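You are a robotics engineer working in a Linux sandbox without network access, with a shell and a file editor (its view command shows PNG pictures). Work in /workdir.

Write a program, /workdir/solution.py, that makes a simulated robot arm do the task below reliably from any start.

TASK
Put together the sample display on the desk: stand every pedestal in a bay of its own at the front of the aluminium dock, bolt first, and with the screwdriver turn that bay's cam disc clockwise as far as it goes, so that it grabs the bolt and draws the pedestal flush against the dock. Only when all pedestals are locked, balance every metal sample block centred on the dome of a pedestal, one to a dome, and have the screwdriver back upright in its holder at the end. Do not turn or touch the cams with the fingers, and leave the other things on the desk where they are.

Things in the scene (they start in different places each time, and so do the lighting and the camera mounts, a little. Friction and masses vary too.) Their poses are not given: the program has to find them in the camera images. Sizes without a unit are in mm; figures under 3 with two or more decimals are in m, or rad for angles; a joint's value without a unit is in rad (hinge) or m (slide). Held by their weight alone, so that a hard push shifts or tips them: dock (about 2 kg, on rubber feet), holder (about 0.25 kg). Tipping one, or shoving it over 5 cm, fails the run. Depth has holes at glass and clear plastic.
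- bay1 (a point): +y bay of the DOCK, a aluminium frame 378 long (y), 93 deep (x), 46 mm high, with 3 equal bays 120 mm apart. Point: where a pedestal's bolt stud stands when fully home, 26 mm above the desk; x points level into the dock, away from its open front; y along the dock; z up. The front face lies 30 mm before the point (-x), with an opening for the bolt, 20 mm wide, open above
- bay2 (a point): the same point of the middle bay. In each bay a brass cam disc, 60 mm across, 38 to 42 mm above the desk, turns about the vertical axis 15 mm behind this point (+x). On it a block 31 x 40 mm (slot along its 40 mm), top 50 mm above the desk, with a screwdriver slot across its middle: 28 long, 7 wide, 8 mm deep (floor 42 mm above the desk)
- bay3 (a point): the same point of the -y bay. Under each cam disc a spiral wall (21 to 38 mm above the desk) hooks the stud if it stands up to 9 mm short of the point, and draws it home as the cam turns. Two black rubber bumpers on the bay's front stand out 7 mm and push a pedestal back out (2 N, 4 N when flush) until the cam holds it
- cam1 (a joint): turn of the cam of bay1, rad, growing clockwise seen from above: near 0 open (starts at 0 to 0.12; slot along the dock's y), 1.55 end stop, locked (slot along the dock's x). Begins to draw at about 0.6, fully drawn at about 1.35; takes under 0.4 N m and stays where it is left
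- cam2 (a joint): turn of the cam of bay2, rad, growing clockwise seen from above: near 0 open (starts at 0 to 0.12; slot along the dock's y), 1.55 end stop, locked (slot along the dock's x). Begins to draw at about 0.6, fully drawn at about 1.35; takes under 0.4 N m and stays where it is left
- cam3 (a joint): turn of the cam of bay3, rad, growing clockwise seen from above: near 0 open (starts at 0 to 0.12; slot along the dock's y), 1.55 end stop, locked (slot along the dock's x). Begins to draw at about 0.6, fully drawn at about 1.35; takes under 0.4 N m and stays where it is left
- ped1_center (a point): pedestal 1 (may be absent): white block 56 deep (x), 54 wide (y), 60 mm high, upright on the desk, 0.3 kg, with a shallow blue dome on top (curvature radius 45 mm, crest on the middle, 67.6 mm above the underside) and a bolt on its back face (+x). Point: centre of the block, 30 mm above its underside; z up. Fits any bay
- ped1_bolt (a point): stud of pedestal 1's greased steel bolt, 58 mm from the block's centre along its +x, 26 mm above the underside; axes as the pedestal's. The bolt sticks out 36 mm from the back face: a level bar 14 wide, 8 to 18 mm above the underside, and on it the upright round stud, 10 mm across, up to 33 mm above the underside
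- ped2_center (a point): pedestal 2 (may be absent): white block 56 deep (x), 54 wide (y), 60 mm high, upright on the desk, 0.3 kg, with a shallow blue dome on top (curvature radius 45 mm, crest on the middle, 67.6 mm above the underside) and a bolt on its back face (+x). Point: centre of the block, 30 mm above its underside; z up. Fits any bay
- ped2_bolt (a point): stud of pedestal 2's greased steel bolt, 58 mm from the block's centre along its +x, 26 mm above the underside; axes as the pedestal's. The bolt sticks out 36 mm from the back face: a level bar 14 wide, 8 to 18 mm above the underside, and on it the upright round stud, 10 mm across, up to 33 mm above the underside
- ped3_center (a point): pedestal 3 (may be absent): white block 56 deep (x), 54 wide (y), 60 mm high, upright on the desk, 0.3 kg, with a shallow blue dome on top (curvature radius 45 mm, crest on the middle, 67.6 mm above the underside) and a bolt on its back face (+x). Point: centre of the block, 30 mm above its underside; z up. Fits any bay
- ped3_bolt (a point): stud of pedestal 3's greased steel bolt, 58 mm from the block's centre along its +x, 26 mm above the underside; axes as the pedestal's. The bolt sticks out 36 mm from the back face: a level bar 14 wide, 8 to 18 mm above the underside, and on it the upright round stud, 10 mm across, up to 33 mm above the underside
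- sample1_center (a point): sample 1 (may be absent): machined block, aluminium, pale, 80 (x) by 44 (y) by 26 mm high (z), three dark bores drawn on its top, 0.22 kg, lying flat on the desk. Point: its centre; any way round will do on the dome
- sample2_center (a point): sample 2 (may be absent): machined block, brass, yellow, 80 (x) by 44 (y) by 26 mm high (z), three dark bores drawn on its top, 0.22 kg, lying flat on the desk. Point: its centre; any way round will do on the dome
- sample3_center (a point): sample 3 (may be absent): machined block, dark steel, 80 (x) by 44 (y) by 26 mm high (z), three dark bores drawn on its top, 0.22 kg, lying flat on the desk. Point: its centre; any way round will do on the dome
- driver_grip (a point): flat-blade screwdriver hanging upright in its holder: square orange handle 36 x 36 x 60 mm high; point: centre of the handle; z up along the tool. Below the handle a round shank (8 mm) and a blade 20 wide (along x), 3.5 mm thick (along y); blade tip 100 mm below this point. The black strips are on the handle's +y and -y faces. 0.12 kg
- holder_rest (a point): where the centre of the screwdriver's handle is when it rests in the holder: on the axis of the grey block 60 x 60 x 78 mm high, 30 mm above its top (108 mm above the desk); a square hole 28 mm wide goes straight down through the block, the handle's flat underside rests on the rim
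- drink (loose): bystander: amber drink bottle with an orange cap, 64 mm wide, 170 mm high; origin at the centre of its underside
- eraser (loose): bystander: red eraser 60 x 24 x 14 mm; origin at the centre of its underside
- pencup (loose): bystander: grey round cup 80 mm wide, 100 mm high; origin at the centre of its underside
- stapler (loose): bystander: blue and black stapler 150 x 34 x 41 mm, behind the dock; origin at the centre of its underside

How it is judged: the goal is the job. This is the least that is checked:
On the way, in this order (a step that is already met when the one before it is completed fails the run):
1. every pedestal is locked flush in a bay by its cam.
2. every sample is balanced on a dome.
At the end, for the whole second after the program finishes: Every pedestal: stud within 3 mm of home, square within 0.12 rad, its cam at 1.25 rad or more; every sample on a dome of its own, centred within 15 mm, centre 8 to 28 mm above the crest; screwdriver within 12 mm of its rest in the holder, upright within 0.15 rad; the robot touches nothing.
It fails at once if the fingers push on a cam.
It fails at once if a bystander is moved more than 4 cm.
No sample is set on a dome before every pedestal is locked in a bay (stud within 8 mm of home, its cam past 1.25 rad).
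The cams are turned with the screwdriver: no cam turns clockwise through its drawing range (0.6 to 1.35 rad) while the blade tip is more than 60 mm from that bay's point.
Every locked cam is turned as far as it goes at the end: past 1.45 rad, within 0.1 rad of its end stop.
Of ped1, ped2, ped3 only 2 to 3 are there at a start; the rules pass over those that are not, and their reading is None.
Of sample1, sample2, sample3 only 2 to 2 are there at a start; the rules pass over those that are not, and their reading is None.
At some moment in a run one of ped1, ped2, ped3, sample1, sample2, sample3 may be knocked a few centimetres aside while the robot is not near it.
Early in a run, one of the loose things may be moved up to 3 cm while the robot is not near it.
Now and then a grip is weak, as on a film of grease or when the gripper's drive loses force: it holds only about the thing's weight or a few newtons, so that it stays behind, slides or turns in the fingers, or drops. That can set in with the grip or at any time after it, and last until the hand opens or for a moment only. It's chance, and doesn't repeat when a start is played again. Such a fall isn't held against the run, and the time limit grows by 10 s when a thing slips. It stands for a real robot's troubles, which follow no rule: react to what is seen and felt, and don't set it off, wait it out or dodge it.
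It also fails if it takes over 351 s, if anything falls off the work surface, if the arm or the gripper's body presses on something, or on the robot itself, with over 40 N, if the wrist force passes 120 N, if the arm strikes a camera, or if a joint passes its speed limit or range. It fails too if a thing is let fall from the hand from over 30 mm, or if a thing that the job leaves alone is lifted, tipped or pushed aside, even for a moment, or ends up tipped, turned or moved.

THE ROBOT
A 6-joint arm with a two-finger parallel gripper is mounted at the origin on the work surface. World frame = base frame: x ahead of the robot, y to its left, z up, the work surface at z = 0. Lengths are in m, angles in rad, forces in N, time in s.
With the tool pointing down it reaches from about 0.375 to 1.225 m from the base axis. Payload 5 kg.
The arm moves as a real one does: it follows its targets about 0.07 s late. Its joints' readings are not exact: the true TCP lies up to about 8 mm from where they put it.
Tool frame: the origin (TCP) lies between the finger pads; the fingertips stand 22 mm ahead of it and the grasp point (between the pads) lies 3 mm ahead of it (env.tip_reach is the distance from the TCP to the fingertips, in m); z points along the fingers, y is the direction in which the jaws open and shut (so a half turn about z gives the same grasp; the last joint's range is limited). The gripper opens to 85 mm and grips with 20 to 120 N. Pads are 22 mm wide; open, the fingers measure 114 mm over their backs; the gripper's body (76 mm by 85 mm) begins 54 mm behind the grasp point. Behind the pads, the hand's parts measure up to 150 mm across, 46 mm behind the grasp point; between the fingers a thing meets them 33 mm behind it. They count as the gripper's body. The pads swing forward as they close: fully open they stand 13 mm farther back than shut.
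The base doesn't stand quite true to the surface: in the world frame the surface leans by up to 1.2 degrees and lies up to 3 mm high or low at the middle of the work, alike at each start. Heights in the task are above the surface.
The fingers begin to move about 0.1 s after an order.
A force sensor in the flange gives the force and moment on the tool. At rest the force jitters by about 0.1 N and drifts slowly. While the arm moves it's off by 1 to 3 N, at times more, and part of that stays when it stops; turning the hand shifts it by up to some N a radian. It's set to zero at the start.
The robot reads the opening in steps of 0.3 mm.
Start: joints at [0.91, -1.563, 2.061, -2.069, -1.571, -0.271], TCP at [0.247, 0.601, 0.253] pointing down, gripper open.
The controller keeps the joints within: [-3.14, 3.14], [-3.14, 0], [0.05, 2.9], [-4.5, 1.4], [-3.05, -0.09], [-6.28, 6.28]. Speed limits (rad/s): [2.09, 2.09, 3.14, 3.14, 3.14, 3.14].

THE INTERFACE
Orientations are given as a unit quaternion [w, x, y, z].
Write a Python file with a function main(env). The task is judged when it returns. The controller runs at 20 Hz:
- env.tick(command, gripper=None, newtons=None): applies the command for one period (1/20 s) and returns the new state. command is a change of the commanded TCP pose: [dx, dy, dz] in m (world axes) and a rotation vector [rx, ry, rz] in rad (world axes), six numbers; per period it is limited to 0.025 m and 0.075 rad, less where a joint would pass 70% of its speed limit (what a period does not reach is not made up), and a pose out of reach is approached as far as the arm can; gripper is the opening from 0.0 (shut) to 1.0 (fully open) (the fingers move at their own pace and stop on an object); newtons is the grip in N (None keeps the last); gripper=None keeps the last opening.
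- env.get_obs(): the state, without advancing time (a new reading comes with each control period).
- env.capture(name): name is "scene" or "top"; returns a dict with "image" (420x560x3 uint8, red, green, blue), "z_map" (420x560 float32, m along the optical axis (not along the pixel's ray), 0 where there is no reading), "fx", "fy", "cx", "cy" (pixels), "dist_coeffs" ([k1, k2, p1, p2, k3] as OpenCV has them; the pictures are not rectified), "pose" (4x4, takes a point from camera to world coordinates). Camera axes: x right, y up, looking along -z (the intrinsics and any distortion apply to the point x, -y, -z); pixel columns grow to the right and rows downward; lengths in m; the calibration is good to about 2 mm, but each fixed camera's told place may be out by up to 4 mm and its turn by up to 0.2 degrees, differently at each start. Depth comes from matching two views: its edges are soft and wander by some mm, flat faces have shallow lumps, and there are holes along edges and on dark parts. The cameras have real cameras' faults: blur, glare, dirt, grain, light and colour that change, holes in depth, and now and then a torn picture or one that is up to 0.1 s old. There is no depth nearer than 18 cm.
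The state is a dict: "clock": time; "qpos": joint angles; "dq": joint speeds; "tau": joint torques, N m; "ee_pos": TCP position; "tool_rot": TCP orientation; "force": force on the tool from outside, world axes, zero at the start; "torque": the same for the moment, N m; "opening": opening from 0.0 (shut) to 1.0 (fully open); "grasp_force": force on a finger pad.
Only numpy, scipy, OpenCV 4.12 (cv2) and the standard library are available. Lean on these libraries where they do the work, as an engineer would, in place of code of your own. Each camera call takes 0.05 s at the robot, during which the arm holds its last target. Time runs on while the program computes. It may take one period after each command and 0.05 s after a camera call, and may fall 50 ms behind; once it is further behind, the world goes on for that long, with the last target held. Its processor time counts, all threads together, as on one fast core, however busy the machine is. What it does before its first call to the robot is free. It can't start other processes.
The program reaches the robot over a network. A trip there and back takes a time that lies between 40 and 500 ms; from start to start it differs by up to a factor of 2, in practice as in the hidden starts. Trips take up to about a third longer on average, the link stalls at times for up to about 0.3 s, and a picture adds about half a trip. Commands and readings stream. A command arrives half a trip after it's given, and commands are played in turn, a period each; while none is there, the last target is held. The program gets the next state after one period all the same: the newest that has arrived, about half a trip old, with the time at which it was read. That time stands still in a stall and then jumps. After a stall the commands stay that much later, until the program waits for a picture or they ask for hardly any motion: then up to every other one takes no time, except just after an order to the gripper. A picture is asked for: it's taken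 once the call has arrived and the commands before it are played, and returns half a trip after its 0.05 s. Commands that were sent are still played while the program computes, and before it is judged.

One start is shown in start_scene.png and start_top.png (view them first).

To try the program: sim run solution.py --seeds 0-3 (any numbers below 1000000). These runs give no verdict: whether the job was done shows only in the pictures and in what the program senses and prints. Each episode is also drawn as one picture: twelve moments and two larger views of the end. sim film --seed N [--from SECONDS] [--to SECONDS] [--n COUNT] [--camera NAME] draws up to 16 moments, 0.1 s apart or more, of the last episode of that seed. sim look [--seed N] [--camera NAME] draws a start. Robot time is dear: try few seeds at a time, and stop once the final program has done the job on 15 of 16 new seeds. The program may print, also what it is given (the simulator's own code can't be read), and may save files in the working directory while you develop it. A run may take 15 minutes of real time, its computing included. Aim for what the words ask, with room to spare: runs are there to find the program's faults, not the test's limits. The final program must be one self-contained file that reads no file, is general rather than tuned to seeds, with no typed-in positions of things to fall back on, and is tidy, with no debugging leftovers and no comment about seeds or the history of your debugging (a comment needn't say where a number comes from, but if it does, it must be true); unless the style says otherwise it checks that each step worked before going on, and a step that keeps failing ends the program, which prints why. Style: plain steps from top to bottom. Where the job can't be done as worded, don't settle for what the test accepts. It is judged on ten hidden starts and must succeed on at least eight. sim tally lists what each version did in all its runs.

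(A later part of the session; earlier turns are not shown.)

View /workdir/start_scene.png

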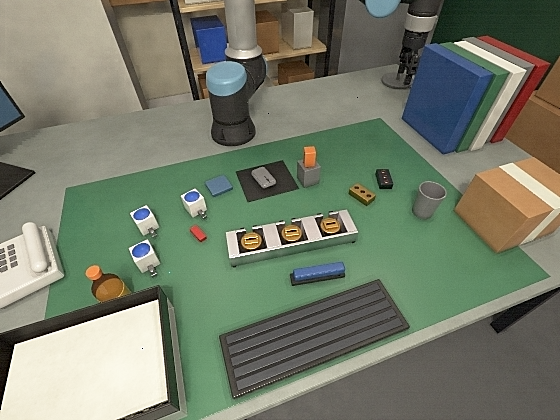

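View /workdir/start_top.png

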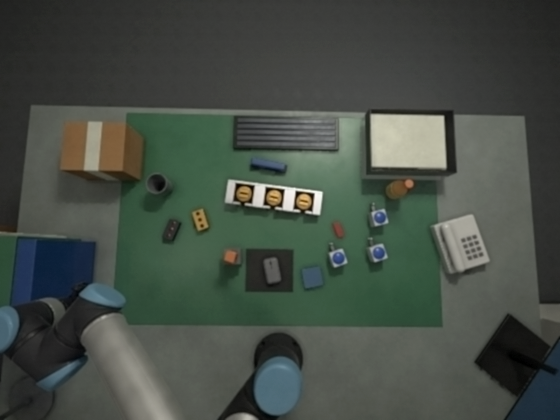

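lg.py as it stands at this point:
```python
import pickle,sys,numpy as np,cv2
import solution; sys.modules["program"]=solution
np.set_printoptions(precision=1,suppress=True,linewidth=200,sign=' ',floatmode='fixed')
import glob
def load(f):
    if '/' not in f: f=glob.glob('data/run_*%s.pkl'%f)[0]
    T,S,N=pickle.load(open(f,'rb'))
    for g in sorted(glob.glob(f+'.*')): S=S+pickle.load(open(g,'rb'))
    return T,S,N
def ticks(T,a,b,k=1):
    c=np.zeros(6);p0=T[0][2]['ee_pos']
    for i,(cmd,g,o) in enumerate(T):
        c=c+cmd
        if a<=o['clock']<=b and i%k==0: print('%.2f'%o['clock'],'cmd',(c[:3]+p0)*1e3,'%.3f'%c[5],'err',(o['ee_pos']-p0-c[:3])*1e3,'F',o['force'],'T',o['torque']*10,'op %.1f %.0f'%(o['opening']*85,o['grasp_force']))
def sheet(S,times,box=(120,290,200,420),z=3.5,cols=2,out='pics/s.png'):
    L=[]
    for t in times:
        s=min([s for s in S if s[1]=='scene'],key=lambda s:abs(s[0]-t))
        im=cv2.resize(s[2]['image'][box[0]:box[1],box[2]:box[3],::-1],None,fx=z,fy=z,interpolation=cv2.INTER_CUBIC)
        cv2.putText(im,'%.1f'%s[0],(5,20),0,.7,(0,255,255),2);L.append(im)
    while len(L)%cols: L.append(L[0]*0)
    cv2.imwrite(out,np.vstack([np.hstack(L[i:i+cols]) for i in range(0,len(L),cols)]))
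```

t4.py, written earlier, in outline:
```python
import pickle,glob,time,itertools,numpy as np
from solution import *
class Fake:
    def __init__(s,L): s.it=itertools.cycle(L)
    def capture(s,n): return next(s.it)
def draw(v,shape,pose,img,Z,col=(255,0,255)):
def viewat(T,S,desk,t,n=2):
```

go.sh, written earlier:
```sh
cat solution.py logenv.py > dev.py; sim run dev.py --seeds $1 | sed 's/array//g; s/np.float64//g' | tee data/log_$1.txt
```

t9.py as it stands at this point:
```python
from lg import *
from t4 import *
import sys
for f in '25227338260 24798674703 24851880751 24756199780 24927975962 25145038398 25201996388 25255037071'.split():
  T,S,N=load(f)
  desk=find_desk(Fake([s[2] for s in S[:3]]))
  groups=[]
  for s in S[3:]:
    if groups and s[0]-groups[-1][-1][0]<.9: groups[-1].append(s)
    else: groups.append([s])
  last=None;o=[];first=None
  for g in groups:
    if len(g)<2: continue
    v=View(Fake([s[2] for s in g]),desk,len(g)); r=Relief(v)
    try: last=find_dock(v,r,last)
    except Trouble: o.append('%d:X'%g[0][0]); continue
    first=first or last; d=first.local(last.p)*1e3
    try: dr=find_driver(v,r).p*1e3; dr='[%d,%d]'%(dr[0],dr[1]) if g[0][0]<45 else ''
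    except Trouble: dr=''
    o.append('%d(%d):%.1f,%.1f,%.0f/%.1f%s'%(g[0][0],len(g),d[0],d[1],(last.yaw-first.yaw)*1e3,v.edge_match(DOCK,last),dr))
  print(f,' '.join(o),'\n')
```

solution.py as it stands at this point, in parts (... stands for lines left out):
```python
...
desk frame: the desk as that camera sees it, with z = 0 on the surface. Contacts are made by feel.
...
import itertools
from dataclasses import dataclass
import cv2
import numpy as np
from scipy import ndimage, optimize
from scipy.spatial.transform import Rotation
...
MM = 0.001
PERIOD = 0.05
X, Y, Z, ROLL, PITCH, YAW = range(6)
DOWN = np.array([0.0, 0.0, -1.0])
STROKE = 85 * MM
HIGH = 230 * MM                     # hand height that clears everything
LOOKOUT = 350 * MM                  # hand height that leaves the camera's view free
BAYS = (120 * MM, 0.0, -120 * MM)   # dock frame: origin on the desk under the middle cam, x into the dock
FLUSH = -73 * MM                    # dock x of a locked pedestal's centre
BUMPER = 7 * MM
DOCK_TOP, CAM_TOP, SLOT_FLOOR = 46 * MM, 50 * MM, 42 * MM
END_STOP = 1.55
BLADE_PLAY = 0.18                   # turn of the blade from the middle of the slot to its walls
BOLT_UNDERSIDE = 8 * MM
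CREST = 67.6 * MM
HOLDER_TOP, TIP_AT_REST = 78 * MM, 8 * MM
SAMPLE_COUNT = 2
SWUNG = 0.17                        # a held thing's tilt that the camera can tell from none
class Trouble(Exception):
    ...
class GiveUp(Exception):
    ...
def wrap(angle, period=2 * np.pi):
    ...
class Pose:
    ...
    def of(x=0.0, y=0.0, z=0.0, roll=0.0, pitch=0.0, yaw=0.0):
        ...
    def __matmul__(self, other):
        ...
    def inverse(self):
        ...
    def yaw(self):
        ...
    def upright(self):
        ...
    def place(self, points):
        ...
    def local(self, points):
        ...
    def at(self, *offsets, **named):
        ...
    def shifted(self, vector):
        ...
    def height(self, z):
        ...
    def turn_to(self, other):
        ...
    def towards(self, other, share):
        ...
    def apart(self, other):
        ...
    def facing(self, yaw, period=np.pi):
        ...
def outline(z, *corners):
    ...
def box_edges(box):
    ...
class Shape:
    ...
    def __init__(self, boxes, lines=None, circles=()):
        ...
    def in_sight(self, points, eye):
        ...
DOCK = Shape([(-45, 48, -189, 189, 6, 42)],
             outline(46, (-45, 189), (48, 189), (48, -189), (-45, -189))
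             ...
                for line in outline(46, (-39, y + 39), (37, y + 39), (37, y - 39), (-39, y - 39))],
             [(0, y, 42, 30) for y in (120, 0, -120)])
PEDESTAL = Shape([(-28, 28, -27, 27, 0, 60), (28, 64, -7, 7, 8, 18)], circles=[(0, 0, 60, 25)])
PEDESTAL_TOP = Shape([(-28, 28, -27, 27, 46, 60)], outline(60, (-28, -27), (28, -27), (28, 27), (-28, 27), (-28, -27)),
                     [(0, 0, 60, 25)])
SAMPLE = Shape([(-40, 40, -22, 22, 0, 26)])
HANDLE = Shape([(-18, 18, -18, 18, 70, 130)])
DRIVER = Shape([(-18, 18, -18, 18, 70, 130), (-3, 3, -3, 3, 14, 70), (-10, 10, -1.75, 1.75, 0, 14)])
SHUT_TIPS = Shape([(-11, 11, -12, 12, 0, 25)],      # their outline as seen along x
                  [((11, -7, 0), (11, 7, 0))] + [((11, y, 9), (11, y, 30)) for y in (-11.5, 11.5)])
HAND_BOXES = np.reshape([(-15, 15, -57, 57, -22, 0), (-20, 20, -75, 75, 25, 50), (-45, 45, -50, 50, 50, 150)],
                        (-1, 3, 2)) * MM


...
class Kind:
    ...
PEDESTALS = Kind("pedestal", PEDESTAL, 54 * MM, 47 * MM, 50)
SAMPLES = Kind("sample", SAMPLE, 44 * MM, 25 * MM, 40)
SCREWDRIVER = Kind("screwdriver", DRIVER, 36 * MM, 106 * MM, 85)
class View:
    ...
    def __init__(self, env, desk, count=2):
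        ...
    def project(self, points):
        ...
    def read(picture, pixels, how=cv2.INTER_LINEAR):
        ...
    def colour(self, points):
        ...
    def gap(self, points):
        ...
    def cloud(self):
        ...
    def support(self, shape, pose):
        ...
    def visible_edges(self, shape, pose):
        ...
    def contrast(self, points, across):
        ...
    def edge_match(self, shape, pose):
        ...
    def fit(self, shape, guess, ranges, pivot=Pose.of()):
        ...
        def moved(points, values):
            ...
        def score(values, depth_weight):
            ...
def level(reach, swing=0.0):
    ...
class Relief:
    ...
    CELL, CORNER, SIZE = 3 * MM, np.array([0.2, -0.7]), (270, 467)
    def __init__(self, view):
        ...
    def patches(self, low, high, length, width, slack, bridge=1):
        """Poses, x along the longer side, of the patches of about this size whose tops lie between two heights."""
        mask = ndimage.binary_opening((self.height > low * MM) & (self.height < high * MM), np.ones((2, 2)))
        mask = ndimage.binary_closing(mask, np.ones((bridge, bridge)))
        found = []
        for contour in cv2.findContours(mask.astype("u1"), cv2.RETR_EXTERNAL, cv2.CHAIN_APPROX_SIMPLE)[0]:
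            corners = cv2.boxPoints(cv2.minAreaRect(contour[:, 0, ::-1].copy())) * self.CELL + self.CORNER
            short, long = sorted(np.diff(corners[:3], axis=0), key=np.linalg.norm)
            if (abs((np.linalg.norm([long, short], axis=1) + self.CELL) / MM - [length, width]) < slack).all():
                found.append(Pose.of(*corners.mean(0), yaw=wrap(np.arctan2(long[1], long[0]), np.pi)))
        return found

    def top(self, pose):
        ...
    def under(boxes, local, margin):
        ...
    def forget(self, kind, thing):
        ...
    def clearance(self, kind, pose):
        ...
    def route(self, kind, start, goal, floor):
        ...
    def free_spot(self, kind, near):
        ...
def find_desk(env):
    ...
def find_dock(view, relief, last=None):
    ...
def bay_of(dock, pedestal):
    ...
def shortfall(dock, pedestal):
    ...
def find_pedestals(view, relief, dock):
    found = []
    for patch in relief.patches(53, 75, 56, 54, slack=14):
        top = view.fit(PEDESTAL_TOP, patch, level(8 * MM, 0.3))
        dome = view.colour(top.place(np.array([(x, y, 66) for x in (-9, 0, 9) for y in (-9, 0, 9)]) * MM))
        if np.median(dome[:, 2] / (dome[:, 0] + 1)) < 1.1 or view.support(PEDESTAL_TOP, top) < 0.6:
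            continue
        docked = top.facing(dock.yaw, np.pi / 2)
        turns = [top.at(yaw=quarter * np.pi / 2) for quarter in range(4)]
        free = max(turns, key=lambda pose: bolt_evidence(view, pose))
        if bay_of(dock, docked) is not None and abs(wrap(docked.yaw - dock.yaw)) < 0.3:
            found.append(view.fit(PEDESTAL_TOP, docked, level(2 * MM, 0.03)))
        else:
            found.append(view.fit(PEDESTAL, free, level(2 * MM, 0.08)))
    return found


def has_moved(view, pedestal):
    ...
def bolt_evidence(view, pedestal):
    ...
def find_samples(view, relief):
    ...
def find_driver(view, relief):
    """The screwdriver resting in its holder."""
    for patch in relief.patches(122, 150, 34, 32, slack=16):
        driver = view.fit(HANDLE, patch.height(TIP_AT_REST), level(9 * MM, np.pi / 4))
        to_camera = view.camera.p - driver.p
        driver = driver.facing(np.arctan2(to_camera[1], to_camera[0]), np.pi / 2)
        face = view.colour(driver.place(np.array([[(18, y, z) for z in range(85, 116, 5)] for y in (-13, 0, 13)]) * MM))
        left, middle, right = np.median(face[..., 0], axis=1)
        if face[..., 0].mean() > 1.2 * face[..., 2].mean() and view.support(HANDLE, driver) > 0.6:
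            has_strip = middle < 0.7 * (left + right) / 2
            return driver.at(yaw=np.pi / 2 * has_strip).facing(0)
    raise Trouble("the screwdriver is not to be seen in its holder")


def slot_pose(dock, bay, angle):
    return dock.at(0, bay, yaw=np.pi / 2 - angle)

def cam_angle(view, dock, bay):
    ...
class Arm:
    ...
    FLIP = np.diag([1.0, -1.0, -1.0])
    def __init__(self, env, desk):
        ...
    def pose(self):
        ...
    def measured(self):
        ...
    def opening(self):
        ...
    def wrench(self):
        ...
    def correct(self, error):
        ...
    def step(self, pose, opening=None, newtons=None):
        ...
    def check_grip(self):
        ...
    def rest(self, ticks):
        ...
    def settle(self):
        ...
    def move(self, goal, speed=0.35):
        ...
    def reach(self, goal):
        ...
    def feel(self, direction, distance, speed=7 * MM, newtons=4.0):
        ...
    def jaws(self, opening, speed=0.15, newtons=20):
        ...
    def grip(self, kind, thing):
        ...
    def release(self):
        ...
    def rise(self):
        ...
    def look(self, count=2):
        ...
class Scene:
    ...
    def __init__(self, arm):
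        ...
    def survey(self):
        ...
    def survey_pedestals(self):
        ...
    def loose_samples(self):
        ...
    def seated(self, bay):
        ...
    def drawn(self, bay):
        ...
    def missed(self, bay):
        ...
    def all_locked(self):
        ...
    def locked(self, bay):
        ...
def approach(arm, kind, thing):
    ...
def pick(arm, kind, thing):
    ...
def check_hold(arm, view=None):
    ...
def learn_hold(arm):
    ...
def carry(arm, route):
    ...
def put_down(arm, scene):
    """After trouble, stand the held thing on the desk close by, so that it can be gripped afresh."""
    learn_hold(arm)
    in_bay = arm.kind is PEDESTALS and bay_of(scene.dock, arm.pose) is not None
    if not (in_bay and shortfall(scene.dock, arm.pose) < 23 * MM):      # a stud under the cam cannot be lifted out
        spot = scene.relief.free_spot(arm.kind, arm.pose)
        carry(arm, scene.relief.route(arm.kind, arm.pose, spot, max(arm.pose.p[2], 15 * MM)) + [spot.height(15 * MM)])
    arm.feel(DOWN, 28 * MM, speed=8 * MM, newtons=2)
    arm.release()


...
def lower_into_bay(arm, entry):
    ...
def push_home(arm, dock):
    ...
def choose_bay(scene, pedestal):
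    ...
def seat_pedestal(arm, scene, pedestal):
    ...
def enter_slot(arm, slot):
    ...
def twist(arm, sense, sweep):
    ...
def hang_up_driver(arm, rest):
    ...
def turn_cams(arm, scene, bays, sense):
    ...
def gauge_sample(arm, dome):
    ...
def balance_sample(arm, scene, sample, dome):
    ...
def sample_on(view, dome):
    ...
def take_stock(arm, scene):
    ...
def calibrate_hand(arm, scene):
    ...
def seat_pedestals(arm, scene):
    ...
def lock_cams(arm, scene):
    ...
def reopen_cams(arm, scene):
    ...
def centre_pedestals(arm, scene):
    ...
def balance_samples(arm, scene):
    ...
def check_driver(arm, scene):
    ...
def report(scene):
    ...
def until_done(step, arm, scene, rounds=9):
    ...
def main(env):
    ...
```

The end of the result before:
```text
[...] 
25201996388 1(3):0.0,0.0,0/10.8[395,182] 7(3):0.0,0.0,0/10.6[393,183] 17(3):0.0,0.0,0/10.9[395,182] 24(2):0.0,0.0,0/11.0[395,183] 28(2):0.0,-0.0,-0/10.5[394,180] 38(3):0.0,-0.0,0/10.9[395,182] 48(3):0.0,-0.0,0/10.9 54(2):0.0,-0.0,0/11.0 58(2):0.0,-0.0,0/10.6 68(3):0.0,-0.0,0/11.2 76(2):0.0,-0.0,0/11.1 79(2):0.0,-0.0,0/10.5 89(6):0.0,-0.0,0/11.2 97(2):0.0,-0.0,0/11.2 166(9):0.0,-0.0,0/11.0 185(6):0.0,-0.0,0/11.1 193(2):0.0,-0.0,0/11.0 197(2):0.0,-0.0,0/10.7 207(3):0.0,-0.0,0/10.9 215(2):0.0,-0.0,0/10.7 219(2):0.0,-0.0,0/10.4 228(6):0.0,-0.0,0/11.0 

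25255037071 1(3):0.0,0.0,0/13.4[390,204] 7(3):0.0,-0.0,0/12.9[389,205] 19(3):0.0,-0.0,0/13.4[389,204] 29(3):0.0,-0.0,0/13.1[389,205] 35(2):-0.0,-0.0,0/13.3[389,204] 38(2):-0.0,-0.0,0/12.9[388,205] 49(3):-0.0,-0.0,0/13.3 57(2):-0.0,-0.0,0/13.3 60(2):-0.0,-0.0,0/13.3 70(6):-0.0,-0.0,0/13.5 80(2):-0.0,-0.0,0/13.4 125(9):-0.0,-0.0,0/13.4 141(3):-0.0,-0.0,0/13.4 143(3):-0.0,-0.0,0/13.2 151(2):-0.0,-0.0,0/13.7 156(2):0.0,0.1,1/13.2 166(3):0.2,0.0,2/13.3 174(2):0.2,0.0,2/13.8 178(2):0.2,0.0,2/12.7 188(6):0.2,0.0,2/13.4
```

```bash
cd /workdir; cat > t9.py <<E
from lg import *
from t4 import *
T,S,N=load('24798674703')
ticks(T,30.6,37,3)
sheet(S,[19.5,25.5,32.5,38.5],box=(130,330,50,380),z=2)
HOLDER=Shape([(-30,30,-30,30,0,78),(-18,18,-18,18,78,138)])
for f in '25227338260 24798674703 24851880751 24756199780 24927975962 25145038398 25201996388 25255037071'.split():
  T,S,N=load(f)
  desk=find_desk(Fake([s[2] for s in S[:3]]))
  o=[]
  for i in range(3,len(S)-1,4):
    if S[i+1][0]-S[i][0]>.6: continue
    v=View(Fake([s[2] for s in S[i:i+2]]),desk,2); r=Relief(v)
    for patch in r.patches(122, 150, 34, 32, slack=16):
        d = v.fit(HANDLE, patch.height(TIP_AT_REST), level(9 * MM, np.pi / 4))
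        h=max(v.support(HOLDER,d.height(0).at(yaw=a)) for a in (0,))
        o.append('%d[%d,%d]%.2f,%.2f,%.1f'%(S[i][0],*d.p[:2]*1e3,v.support(HANDLE,d),h,v.edge_match(HANDLE,d)))
  print(f,*o)
E
python3 t9.py
```

View /workdir/pics/s.png

```text
30.68 cmd [539.0 -19.4  85.2] -1.279 err [-0.2  0.1  0.9] F [ 1.2  1.6 -2.8] T [-0.4  0.8 -0.2] op 53.0 53
30.83 cmd [539.0 -19.4  84.1] -1.279 err [-0.2  0.1  0.9] F [ 2.0  1.3 -2.5] T [-0.4  0.9 -0.0] op 53.0 53
30.98 cmd [539.0 -19.3  83.1] -1.279 err [-0.2  0.1  0.9] F [ 1.7  1.6 -2.3] T [-0.5  1.1 -0.1] op 53.0 53
31.13 cmd [539.1 -19.3  82.0] -1.279 err [-0.2  0.1  0.9] F [ 1.4  2.3 -2.6] T [-0.4  0.9 -0.0] op 53.0 53
31.28 cmd [539.1 -19.3  81.0] -1.279 err [-0.2  0.1  0.9] F [ 1.2  1.5 -3.4] T [-0.3  0.6 -0.1] op 53.0 61
31.43 cmd [539.1 -19.3  79.9] -1.279 err [-0.2  0.1  0.9] F [ 1.7  1.4 -3.1] T [-0.4  0.8  0.1] op 53.0 61
31.58 cmd [539.1 -19.3  78.9] -1.279 err [-0.2  0.1  0.9] F [ 0.6  1.3 -3.2] T [-0.4  0.7 -0.2] op 53.0 61
31.73 cmd [539.1 -19.3  77.8] -1.279 err [-0.2  0.1  0.9] F [ 1.3  1.7 -2.9] T [-0.5  0.8 -0.1] op 53.0 61
31.88 cmd [539.1 -19.3  76.9] -1.279 err [-0.2  0.1  0.7] F [ 1.9  1.3 -2.8] T [-0.5  0.9  0.1] op 53.0 61
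32.03 cmd [539.1 -19.3  76.9] -1.279 err [-0.2  0.1 -0.1] F [ 2.4  1.4 -3.6] T [-0.2  0.9  0.2] op 53.0 61
32.17 cmd [539.1 -19.3  76.9] -1.279 err [-0.2  0.1 -0.2] F [ 1.9  1.1 -3.2] T [-0.2  0.9  0.3] op 53.0 61
32.96 cmd [539.1 -19.3  81.8] -1.279 err [-0.2  0.1 -4.9] F [ 1.6  1.1 -3.6] T [-0.2  0.9  0.1] op 53.0 61
33.11 cmd [535.2 -23.2  82.5] -1.279 err [ 3.6  3.9 -1.2] F [ 0.9  1.6 -3.3] T [-0.2  0.5  0.1] op 53.0 61
33.26 cmd [519.1 -39.3  82.2] -1.279 err [ 16.1  16.3   0.2] F [ 2.0  2.6 -2.9] T [ 3.8 -1.1  1.3] op 53.0 61
33.41 cmd [502.9 -55.5  81.9] -1.279 err [ 16.8  17.1   0.2] F [ 1.7  2.6 -3.6] T [-0.2  0.7 -0.0] op 53.0 61
33.56 cmd [499.1 -59.3  80.6] -1.279 err [ 4.4  4.8  1.1] F [ 0.6  1.3 -3.7] T [-1.7  2.5 -0.1] op 53.0 61
33.70 cmd [499.2 -59.2  66.9] -1.279 err [-0.3 -0.1 13.7] F [ 1.9  1.1 -1.3] T [-0.5  1.0 -0.0] op 53.0 61
33.86 cmd [499.3 -59.1  57.4] -1.279 err [-0.2 -0.0 10.2] F [ 2.1  1.1 -3.4] T [-0.1  0.9  0.1] op 53.0 61
34.01 cmd [499.3 -59.1  57.4] -1.279 err [-0.5  0.2  0.1] F [ 1.8  1.4 -4.0] T [-0.1  1.1  0.1] op 53.0 61
34.16 cmd [499.3 -59.1  57.4] -1.279 err [-0.3  0.1 -0.3] F [ 1.2  1.2 -2.5] T [-0.4  0.8 -0.1] op 53.0 61
34.31 cmd [499.3 -59.1  57.4] -1.279 err [-0.2  0.1 -0.2] F [ 1.2  1.2 -2.5] T [-0.3  1.0  0.1] op 53.0 61
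34.46 cmd [499.4 -59.1  56.2] -1.279 err [-0.2  0.1  1.0] F [ 1.4  0.8 -2.2] T [-0.3  1.0 -0.0] op 53.0 61
34.61 cmd [499.4 -59.1  55.0] -1.279 err [-0.2  0.1  1.1] F [ 1.4  1.3 -2.8] T [-0.2  0.9  0.1] op 53.0 61
34.76 cmd [499.4 -59.1  53.8] -1.279 err [-0.2  0.1  1.1] F [ 1.7  1.4 -2.8] T [-0.3  1.0  0.1] op 53.0 61
34.91 cmd [499.4 -59.1  52.6] -1.279 err [-0.2  0.1  1.1] F [ 1.3  1.3 -2.5] T [-0.5  0.9 -0.1] op 53.0 61
35.06 cmd [499.4 -59.1  51.4] -1.279 err [-0.2  0.1  1.1] F [ 1.3  1.0 -2.8] T [-0.2  0.9  0.1] op 53.0 61
35.21 cmd [499.4 -59.1  50.2] -1.279 err [-0.2  0.1  1.1] F [ 1.2  0.8 -2.4] T [-0.4  1.0  0.3] op 53.0 61
35.36 cmd [499.4 -59.1  49.0] -1.279 err [-0.2  0.1  1.1] F [ 1.1  1.7 -2.6] T [-0.4  0.8 -0.2] op 53.0 61
35.50 cmd [499.5 -59.0  47.8] -1.279 err [-0.2  0.1  1.2] F [ 1.5  1.6 -2.6] T [-0.3  1.0 -0.0] op 53.0 61
35.66 cmd [499.5 -59.0  46.6] -1.279 err [-0.2  0.1  1.1] F [ 1.6  1.2 -3.1] T [-0.2  0.8  0.1] op 53.0 61
35.81 cmd [499.5 -59.0  45.4] -1.279 err [-0.2  0.1  1.1] F [ 1.9  1.4 -2.8] T [-0.4  1.0 -0.0] op 53.0 61
35.96 cmd [499.5 -59.0  44.6] -1.279 err [ 0.1 -0.1  1.0] F [-1.9  3.4 16.1] T [ 5.1 15.2 -0.7] op 53.0 64
36.11 cmd [499.5 -59.0  44.6] -1.279 err [ 0.8 -0.4  0.9] F [-5.9  4.5 30.6] T [ 8.2 28.6 -0.1] op 53.0 66
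36.26 cmd [499.5 -59.0  46.0] -1.279 err [ 0.9 -0.4 -0.5] F [-5.0  3.7 28.8] T [ 7.3 26.6 -0.1] op 53.0 65
36.41 cmd [499.5 -59.0  46.0] -1.279 err [ 0.2 -0.2  0.0] F [ 1.3  1.1 -2.2] T [-0.3  1.2  0.2] op 53.0 62
36.56 cmd [499.5 -59.0  46.0] -1.279 err [-0.0  0.0  0.0] F [ 1.1  0.9  0.7] T [-0.3  0.7  0.2] op 55.4 0
36.71 cmd [499.5 -59.0  46.0] -1.279 err [ 0.0  0.0  0.0] F [ 1.2  1.0  0.3] T [-0.1  0.7  0.1] op 58.1 0
36.86 cmd [499.5 -59.0  46.0] -1.279 err [ 0.0  0.0  0.0] F [ 1.2  0.7  0.4] T [-0.2  0.9 -0.0] op 58.1 0
25227338260 1[422,184]0.94,0.95,6.8 7[503,-31]0.54,0.17,3.5 7[425,186]0.88,0.77,4.7 27[946,-348]0.74,0.47,4.4 47[949,-347]0.71,0.46,4.3 47[422,183]0.97,0.95,6.4 53[426,183]0.94,0.70,5.0 66[422,182]0.92,0.81,4.8 100[422,183]0.98,0.91,6.8 106[483,135]0.49,0.29,4.6 106[423,182]1.00,0.97,6.3 119[947,-348]0.74,0.49,4.5 119[422,184]1.00,0.94,4.6 153[422,184]0.98,0.95,6.9 159[480,25]0.38,0.14,4.0 159[478,124]0.50,0.33,5.4 159[422,183]0.98,0.91,6.1 172[971,-345]0.38,0.27,5.2 172[422,184]0.97,0.95,4.6 205[947,-348]0.74,0.48,4.4 205[422,183]0.97,0.96,6.6 211[947,-348]0.71,0.47,4.3 211[487,47]0.42,0.29,3.8 211[480,139]0.61,0.32,4.6 211[422,181]1.00,1.00,6.6 225[422,184]0.94,0.95,4.6 240[524,107]0.67,0.30,5.5
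24798674703 1[390,183]0.94,0.89,9.2 7[530,-50]0.42,0.20,3.6 7[390,184]0.91,0.88,8.5 29[546,-25]0.71,0.39,5.3 29[390,183]0.87,0.89,8.6 38[390,183]0.84,0.88,8.5 44[521,-7]0.09,0.10,6.0 44[507,-95]0.33,0.28,5.2 44[390,183]0.92,0.84,9.0 56[390,183]0.92,0.87,8.8 62[414,-402]0.49,0.22,5.1 62[390,183]0.92,0.89,9.1 62[380,-311]0.50,0.23,6.3 77[390,183]0.88,0.89,8.5 78[390,183]0.97,0.93,8.8 129[390,182]0.91,0.81,9.1 144[389,182]0.97,0.85,8.9 145[390,182]0.88,0.77,8.9 168[389,182]0.94,0.84,8.9 190[390,182]0.91,0.82,8.7
24851880751 1[395,177]0.90,0.84,7.8 8[512,7]0.31,0.15,5.2 8[394,177]0.92,0.87,8.5 29[507,112]0.74,0.39,6.1 52[504,-1]0.61,0.41,5.3 52[395,178]0.94,0.88,8.5 73[488,-97]0.63,0.41,5.1 73[476,-129]0.68,0.51,5.7 73[394,178]0.86,0.88,8.5 147[394,178]0.94,0.90,7.7 166[394,178]0.96,0.91,8.6 179[395,177]0.91,0.88,8.6 200[394,178]0.89,0.85,8.4
24756199780 1[952,-351]0.45,0.31,4.6 1[386,180]0.91,0.82,7.1 7[486,-8]0.29,0.12,4.1 7[386,180]0.88,0.91,7.4 16[946,-337]0.45,0.26,4.5 16[386,180]0.87,0.76,6.8 59[386,180]0.91,0.84,6.9 109[386,180]0.91,0.89,7.1 110[386,180]0.91,0.86,7.1 125[386,181]0.93,0.87,7.0 132[952,-351]0.35,0.26,4.6 132[565,308]0.34,0.22,4.3 132[386,180]0.85,0.79,6.5 146[386,180]0.88,0.84,6.9 153[737,-353]0.36,0.30,5.3 153[422,332]0.08,0.08,5.0 153[386,180]0.81,0.82,7.2 168[952,-352]0.42,0.32,4.8 168[386,180]0.88,0.80,6.9 169[386,180]0.82,0.82,6.9
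24927975962 1[402,177]0.92,0.91,8.6 7[402,177]0.97,0.96,8.7 51[401,177]0.92,0.94,8.6 85[402,177]0.95,0.89,8.8 99[521,-105]0.75,0.50,6.2 99[402,177]0.92,0.92,8.8 178[402,176]0.98,0.86,8.3 195[401,177]0.98,0.89,8.5 216[401,177]0.95,0.89,8.5 238[401,174]0.95,0.96,8.2
25145038398 1[415,221]0.87,0.80,7.4 7[514,-51]0.47,0.21,4.0 7[416,223]0.86,0.75,7.2 27[415,221]0.91,0.86,7.3 48[537,-26]0.54,0.44,6.1 48[414,224]0.92,0.84,7.4 68[414,221]0.77,0.76,7.2 150[415,224]0.93,0.85,7.3 167[416,223]0.87,0.74,7.6 181[946,-336]0.47,0.24,5.1 181[414,225]0.93,0.87,7.5 203[416,224]0.87,0.80,7.1
25201996388 1[395,182]0.93,0.92,6.6 7[503,-6]0.42,0.15,3.6 7[392,182]1.00,0.99,5.1 28[545,140]0.75,0.35,5.8 28[394,180]0.89,0.88,6.5 58[533,27]0.48,0.34,5.5 58[393,183]0.90,0.90,5.1 79[394,182]0.93,0.97,6.4 168[395,183]0.81,0.86,6.6 185[395,183]0.94,0.91,5.7 197[394,183]0.94,0.93,6.3 219[394,184]0.95,0.97,5.2
25255037071 1[390,204]0.95,0.92,7.2 8[389,204]0.94,0.95,8.2 38[541,-28]0.50,0.39,5.4 38[388,205]0.91,0.95,8.4 60[389,204]0.94,0.94,8.4 127[389,202]0.95,0.88,8.2 128[388,203]0.95,0.90,8.3 189[388,202]0.95,0.92,8.2
```

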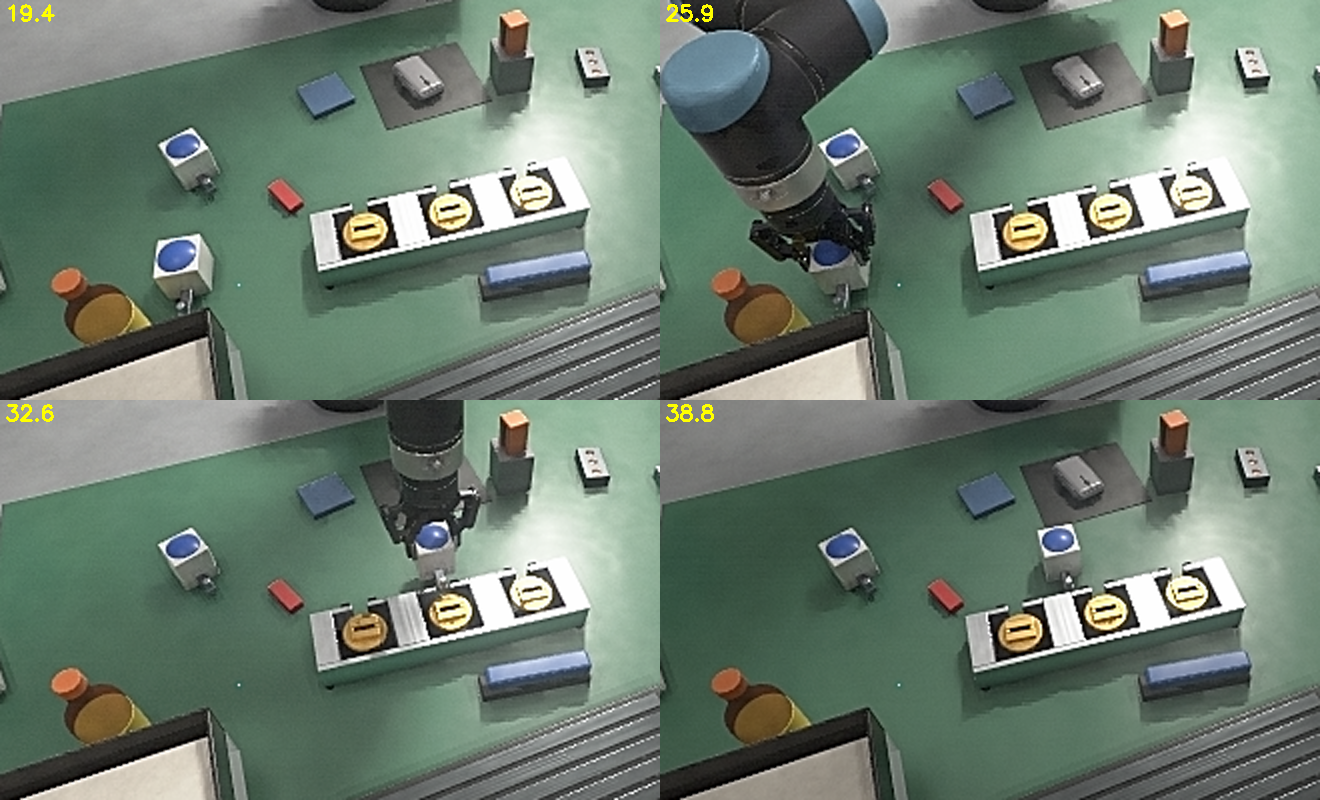

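```bash
cd /workdir; python3 - <<'E'
s=open('solution.py').read()
def rep(a,b):
    global s
    assert s.count(a)==1,a
    s=s.replace(a,b)
rep('''DRIVER = Shape(''','''HOLDER_WITH_HANDLE = Shape([(-30, 30, -30, 30, 0, 78), (-18, 18, -18, 18, 78, 138)])
DRIVER = Shape(''')
rep('''    for patch in relief.patches(122, 150, 34, 32, slack=16):''','''    found = []
    for patch in relief.patches(122, 150, 34, 32, slack=16):''')
rep('''            has_strip = middle < 0.7 * (left + right) / 2
            return driver.at(yaw=np.pi / 2 * has_strip).facing(0)
    raise Trouble("the screwdriver is not to be seen in its holder")
''','''            has_strip = middle < 0.7 * (left + right) / 2
            driver = driver.at(yaw=np.pi / 2 * has_strip).facing(0)
            found.append((view.support(HOLDER_WITH_HANDLE, driver.height(0)), driver))
    support, driver = max(found, key=lambda entry: entry[0], default=(0, None))
    if support < 0.6:
        raise Trouble("the screwdriver is not to be seen in its holder")
    return driver
''')
rep('''        carry(arm, scene.relief.route(arm.kind, arm.pose, spot, max(arm.pose.p[2], 15 * MM)) + [spot.height(15 * MM)])
''','''        floor = max(arm.pose.p[2], CAM_TOP if in_bay else 15 * MM)
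        carry(arm, scene.relief.route(arm.kind, arm.pose, spot, floor) + [spot.height(15 * MM)])
''')
open('solution.py','w').write(s)
E
cat > t9.py <<E
from lg import *
from t4 import *
import os
for f in sorted(glob.glob('data/run_*.pkl'),key=os.path.getmtime)[-20:]:
  T,S,N=load(f); S=[s for s in S if s[1]=='scene']
  desk=find_desk(Fake([s[2] for s in S[:3]]))
  o=[]
  for i in range(3,len(S)-2):
    if S[i+2][0]-S[i][0]>.7 or S[i][0]-S[i-1][0]<1 and i>3: continue
    v=View(Fake([s[2] for s in S[i:i+3]]),desk,3); r=Relief(v)
    try: d=find_driver(v,r); o.append('%d[%d,%d]%.2f'%(S[i][0],*d.p[:2]*1e3,v.support(HOLDER_WITH_HANDLE,d.height(0))))
    except Trouble: o.append('%d:X'%S[i][0])
  print(f[-9:-4],*o)
E
python3 t9.py
```

```text
10258 1[422,209]0.86 7[422,210]0.86 13[422,210]0.89 37[422,210]0.84 60[422,209]0.85 114[422,211]0.79 116[422,211]0.79 133[422,211]0.80 151[422,211]0.76
36595 1[420,203]0.92 6[420,203]0.92 13[421,203]0.90 36[420,203]0.89 58[420,203]0.97 107[419,202]0.79 109[419,202]0.81 125[419,202]0.83 143[418,202]0.82
42292 1[399,189]0.94 7[399,188]0.88 14[399,189]0.91 37[402,188]0.96 57[399,188]0.90 64[399,188]0.98 84[399,189]0.95 107[399,188]0.93 167[400,190]0.82 168[400,190]0.78 184[400,189]0.81 199:X
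59824 1[427,185]0.84 7[427,185]0.86 13[428,184]0.82 22[427,184]0.83 43[427,185]0.87 67[428,185]0.82 79[428,185]0.86 102[428,185]0.88 103[428,185]0.84 165[427,180]0.75 167[427,180]0.72 183[427,180]0.70 198[427,180]0.74 207[427,180]0.72 217[427,180]0.71
60686 1[383,194]0.93 6[383,193]0.95 12[383,194]0.94 32:X 51[382,194]0.95 73:X 95:X
11485 1[394,203]0.95 7[394,203]0.98 12[394,204]0.94 33[394,204]0.97 51[394,204]0.94 69[394,203]0.97 80[394,203]0.99 101[393,204]0.92 162[395,203]0.98 183[395,203]0.91 191[395,205]0.99 214[395,205]0.99 236[395,204]0.99
78599 1[397,181]0.91 7[397,182]0.91 12[396,183]0.99 33:X 55[399,179]0.74 77[397,182]0.88 134[396,180]0.92 162[400,182]0.82 170[399,181]0.82 210[397,181]0.83 232[397,181]0.85 254[397,181]0.83 276:X
18369 2[381,190]0.91 7[381,190]0.91 18[381,190]0.91 40[381,190]0.90 62[382,190]0.91 115[381,189]0.92 130[381,190]0.92 156[381,190]0.88 179[382,190]0.88
86374 1[428,184]0.86 7[427,185]0.85 18[428,185]0.83 38[428,184]0.83 50[427,184]0.83 71[428,185]0.84 92[427,184]0.79 156[427,185]0.83 176[428,185]0.84 200[428,185]0.82 224[428,185]0.86
60340 1[383,194]0.91 7[382,193]0.97 18[383,194]0.93 39[382,194]0.94 59[383,194]0.94 81[383,194]0.95 103[383,193]0.96 122[382,192]0.95 183[383,191]0.87 202[382,191]0.85 224[382,191]0.84 247[383,191]0.85
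57409 1[412,200]0.95 7[412,200]0.96 22[412,200]0.96 43[412,200]0.96 58[412,200]0.96 79[412,200]0.97 122[412,199]0.96 157[412,198]0.90 216[411,197]0.88 231[411,198]0.90 255[411,198]0.89 278[411,197]0.90
99780 1[386,179]0.80 7[386,180]0.94 16[386,180]0.82 36[386,179]0.81 57[386,179]0.79 109[386,180]0.88 124[386,180]0.83 146[386,181]0.89 168[386,181]0.81
74703 1[390,183]0.88 7[390,183]0.88 19[390,183]0.88 38[390,183]0.90 56[390,183]0.87 77[390,183]0.90 129[390,182]0.84 144[389,182]0.84 168[389,182]0.83 190[390,182]0.84
80751 1[394,177]0.85 7[395,178]0.88 19[394,177]0.87 40[394,177]0.90 63[395,178]0.87 83[395,178]0.86 145[395,178]0.84 165[394,178]0.94 189[394,178]0.89 211[395,177]0.88
75962 1[402,177]0.86 7[402,178]0.97 18[402,177]0.91 39[402,177]0.91 62[402,177]0.92 74[402,177]0.91 92[402,177]0.92 110[402,177]0.91 176[401,176]0.88 195[401,176]0.86 206[402,176]0.91 227[401,177]0.85 249[401,177]0.87
38398 1[415,221]0.80 7[416,223]0.79 17[414,222]0.83 37[414,221]0.80 58[415,224]0.81 78[415,222]0.80 148[415,224]0.87 167[416,224]0.79 191[414,224]0.86 213[415,223]0.77
96388 1[395,182]0.94 7[393,183]0.98 17[395,182]0.91 38[395,182]0.90 48[395,182]0.93 68[395,181]0.88 89[394,183]0.92 166[395,183]0.92 185[395,183]0.92 207[395,183]0.94 228[395,183]0.95
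38260 1[422,184]0.94 7[425,185]0.75 17[422,184]0.95 47[422,183]0.95 73[422,184]0.93 100[422,183]0.91 126[422,183]0.96 153[422,184]0.97 178[422,183]0.96 205[422,183]0.96 231[422,184]0.94
37071 1[390,204]0.91 7[389,205]0.97 19[389,204]0.97 29[389,205]0.96 49[388,205]0.95 70[389,204]0.94 125[388,202]0.92 141[388,203]0.91 143[388,203]0.93 166[388,203]0.90 188[388,202]0.92
```

```bash
cd /workdir; sed -i 's/^    if support < 0.6:$/    if support < 0.55:/' solution.py; grep -n "support < 0.55" solution.py; python3 -m pyflakes solution.py 2>&1|head -3; sh go.sh 16,18,19,20
```

```text
447:    if support < 0.55:
seed 16: ran (235.18 s, 6.88 s of it while the program computed)
  peaks (forces smoothed over 0.04 s; joint_speed as a share of its limit): {'wrist_N': 32.94, 'joint_speed': 0.46}
  printed:
    49.9   !! grasp force 53.712830543518066 19.087442457675934 53.548009367681495
    56.2 seat_pedestals: the grip on the pedestal weakened
    64.8 seat_pedestals: a poor grip on a pedestal: 54 mm, 6 N
    233.6 bay 1: cam at 1.56 rad, pedestal 0.5 mm from home, no sample
    233.6 bay 2: cam at 1.56 rad, pedestal 1.0 mm from home, sample 1.2 mm off centre
    233.6 bay 3: cam at 1.56 rad, pedestal 1.0 mm from home, sample 0.5 mm off centre
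    233.6 screwdriver 1.5 mm from its rest; the display is put together
    /workdir/data/run_26181970047.pkl 91 shots
seed 18: ran (260.75 s, 6.85 s of it while the program computed)
  peaks (forces smoothed over 0.04 s; joint_speed as a share of its limit): {'wrist_N': 31.89, 'joint_speed': 0.43}
  printed:
    77.3 seat_pedestals: the grip on the pedestal weakened
    259.0 bay 1: cam at 1.55 rad, pedestal 1.1 mm from home, no sample
    259.0 bay 2: cam at 1.55 rad, pedestal 1.0 mm from home, sample 1.0 mm off centre
    259.1 bay 3: cam at 1.55 rad, pedestal 0.6 mm from home, sample 0.5 mm off centre
    259.1 screwdriver 0.3 mm from its rest; the display is put together
    /workdir/data/run_26273566639.pkl 87 shots
seed 19: ran (212.51 s, 6.4 s of it while the program computed)
  peaks (forces smoothed over 0.04 s; joint_speed as a share of its limit): {'wrist_N': 31.47, 'joint_speed': 0.38}
  printed:
    210.9 bay 1: cam at 1.55 rad, pedestal 0.6 mm from home, no sample
    210.9 bay 2: cam at 1.57 rad, pedestal 0.3 mm from home, sample 1.0 mm off centre
    210.9 bay 3: cam at 1.55 rad, pedestal 0.6 mm from home, sample 0.4 mm off centre
    210.9 screwdriver 3.9 mm from its rest; the display is put together
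    /workdir/data/run_26152979385.pkl 79 shots
seed 20: ran (173.59 s, 5.29 s of it while the program computed)
  peaks (forces smoothed over 0.04 s; joint_speed as a share of its limit): {'wrist_N': 29.41, 'joint_speed': 0.45}
  printed:
    172.0 bay 2: cam at 1.57 rad, pedestal 1.4 mm from home, sample 1.0 mm off centre
    172.0 bay 3: cam at 1.58 rad, pedestal 1.3 mm from home, sample 0.6 mm off centre
    172.0 screwdriver 2.4 mm from its rest; the display is put together
    /workdir/data/run_26082760176.pkl 70 shots
seed 16 drawn, picture: /workdir/pics/film_35_16.png
seed 18 drawn, picture: /workdir/pics/film_35_18.png
seed 19 drawn, picture: /workdir/pics/film_35_19.png
seed 20 drawn, picture: /workdir/pics/film_35_20.png
4 run
```

```bash
cd /workdir; sim run solution.py --seeds 21-28 | tee data/final_a.txt
```

```text
seed 21: ran (184.91 s, 3.92 s of it while the program computed)
  peaks (forces smoothed over 0.04 s; joint_speed as a share of its limit): {'wrist_N': 30.64, 'joint_speed': 0.44}
  printed:
    seat_pedestals: the pedestal is no longer where it was
    bay 2: cam at 1.57 rad, pedestal 1.2 mm from home, sample 0.7 mm off centre
    bay 3: cam at 1.56 rad, pedestal 0.9 mm from home, sample 0.8 mm off centre
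    screwdriver 1.5 mm from its rest; the display is put together
seed 22: ran (201.07 s, 4.3 s of it while the program computed)
  peaks (forces smoothed over 0.04 s; joint_speed as a share of its limit): {'wrist_N': 31.09, 'joint_speed': 0.42}
  printed:
    lock_cams: the grip on the screwdriver weakened
    bay 2: cam at 1.55 rad, pedestal 1.0 mm from home, sample 0.9 mm off centre
    bay 3: cam at 1.57 rad, pedestal 1.2 mm from home, sample 1.5 mm off centre
    screwdriver 1.1 mm from its rest; the display is put together
seed 23: ran (259.22 s, 4.37 s of it while the program computed)
  peaks (forces smoothed over 0.04 s; joint_speed as a share of its limit): {'wrist_N': 33.23, 'joint_speed': 0.41}
  printed:
    lock_cams: the blade does not find the slot
    bay 2: cam at 1.56 rad, pedestal 0.5 mm from home, sample 4.5 mm off centre
    bay 3: cam at 1.57 rad, pedestal 0.8 mm from home, sample 1.6 mm off centre
    screwdriver 0.8 mm from its rest; the display is put together
seed 24: ran (228.39 s, 4.79 s of it while the program computed)
  peaks (forces smoothed over 0.04 s; joint_speed as a share of its limit): {'wrist_N': 35.49, 'joint_speed': 0.39}
  printed:
    bay 1: cam at 1.57 rad, pedestal 1.1 mm from home, no sample
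    bay 2: cam at 1.57 rad, pedestal 0.7 mm from home, sample 0.4 mm off centre
    bay 3: cam at 1.55 rad, pedestal 0.6 mm from home, sample 0.5 mm off centre
    screwdriver 0.6 mm from its rest; the display is put together
seed 25: ran (199.99 s, 4.45 s of it while the program computed)
  peaks (forces smoothed over 0.04 s; joint_speed as a share of its limit): {'wrist_N': 33.0, 'joint_speed': 0.39}
  printed:
    seat_pedestals: a poor grip on a pedestal: 54 mm, 15 N
    seat_pedestals: a poor grip on a pedestal: 54 mm, 13 N
    seat_pedestals: a poor grip on a pedestal: 54 mm, 25 N
    bay 2: cam at 1.54 rad, pedestal 0.6 mm from home, sample 1.2 mm off centre
    bay 3: cam at 1.55 rad, pedestal 0.7 mm from home, sample 0.3 mm off centre
    screwdriver 0.2 mm from its rest; the display is put together
seed 26: ran (230.83 s, 5.2 s of it while the program computed)
  peaks (forces smoothed over 0.04 s; joint_speed as a share of its limit): {'wrist_N': 31.01, 'joint_speed': 0.4}
  printed:
    bay 1: cam at 1.55 rad, pedestal 0.9 mm from home, no sample
    bay 2: cam at 1.55 rad, pedestal 0.8 mm from home, sample 0.8 mm off centre
    bay 3: cam at 1.53 rad, pedestal 1.1 mm from home, sample 1.1 mm off centre
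    screwdriver 1.1 mm from its rest; the display is put together
seed 27: ran (218.57 s, 4.68 s of it while the program computed)
  peaks (forces smoothed over 0.04 s; joint_speed as a share of its limit): {'wrist_N': 31.91, 'joint_speed': 0.4}
  printed:
    bay 1: cam at 1.53 rad, pedestal 1.2 mm from home, no sample
    bay 2: cam at 1.55 rad, pedestal 1.3 mm from home, sample 1.2 mm off centre
    bay 3: cam at 1.55 rad, pedestal 1.4 mm from home, sample 0.4 mm off centre
    screwdriver 0.5 mm from its rest; the display is put together
seed 28: ran (206.55 s, 5.51 s of it while the program computed)
  peaks (forces smoothed over 0.04 s; joint_speed as a share of its limit): {'wrist_N': 26.1, 'joint_speed': 0.38}
  printed:
    bay 1: cam at 1.57 rad, pedestal 0.4 mm from home, no sample
    bay 2: cam at 1.56 rad, pedestal 0.7 mm from home, sample 0.6 mm off centre
    bay 3: cam at 1.56 rad, pedestal 0.8 mm from home, sample 2.3 mm off centre
    screwdriver 3.0 mm from its rest; the display is put together
seed 21 drawn, picture: /workdir/pics/film_43_21.png
seed 22 drawn, picture: /workdir/pics/film_43_22.png
seed 23 drawn, picture: /workdir/pics/film_43_23.png
seed 24 drawn, picture: /workdir/pics/film_43_24.png
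seed 25 drawn, picture: /workdir/pics/film_43_25.png
seed 26 drawn, picture: /workdir/pics/film_43_26.png
seed 27 drawn, picture: /workdir/pics/film_43_27.png
seed 28 drawn, picture: /workdir/pics/film_43_28.png
8 run
```

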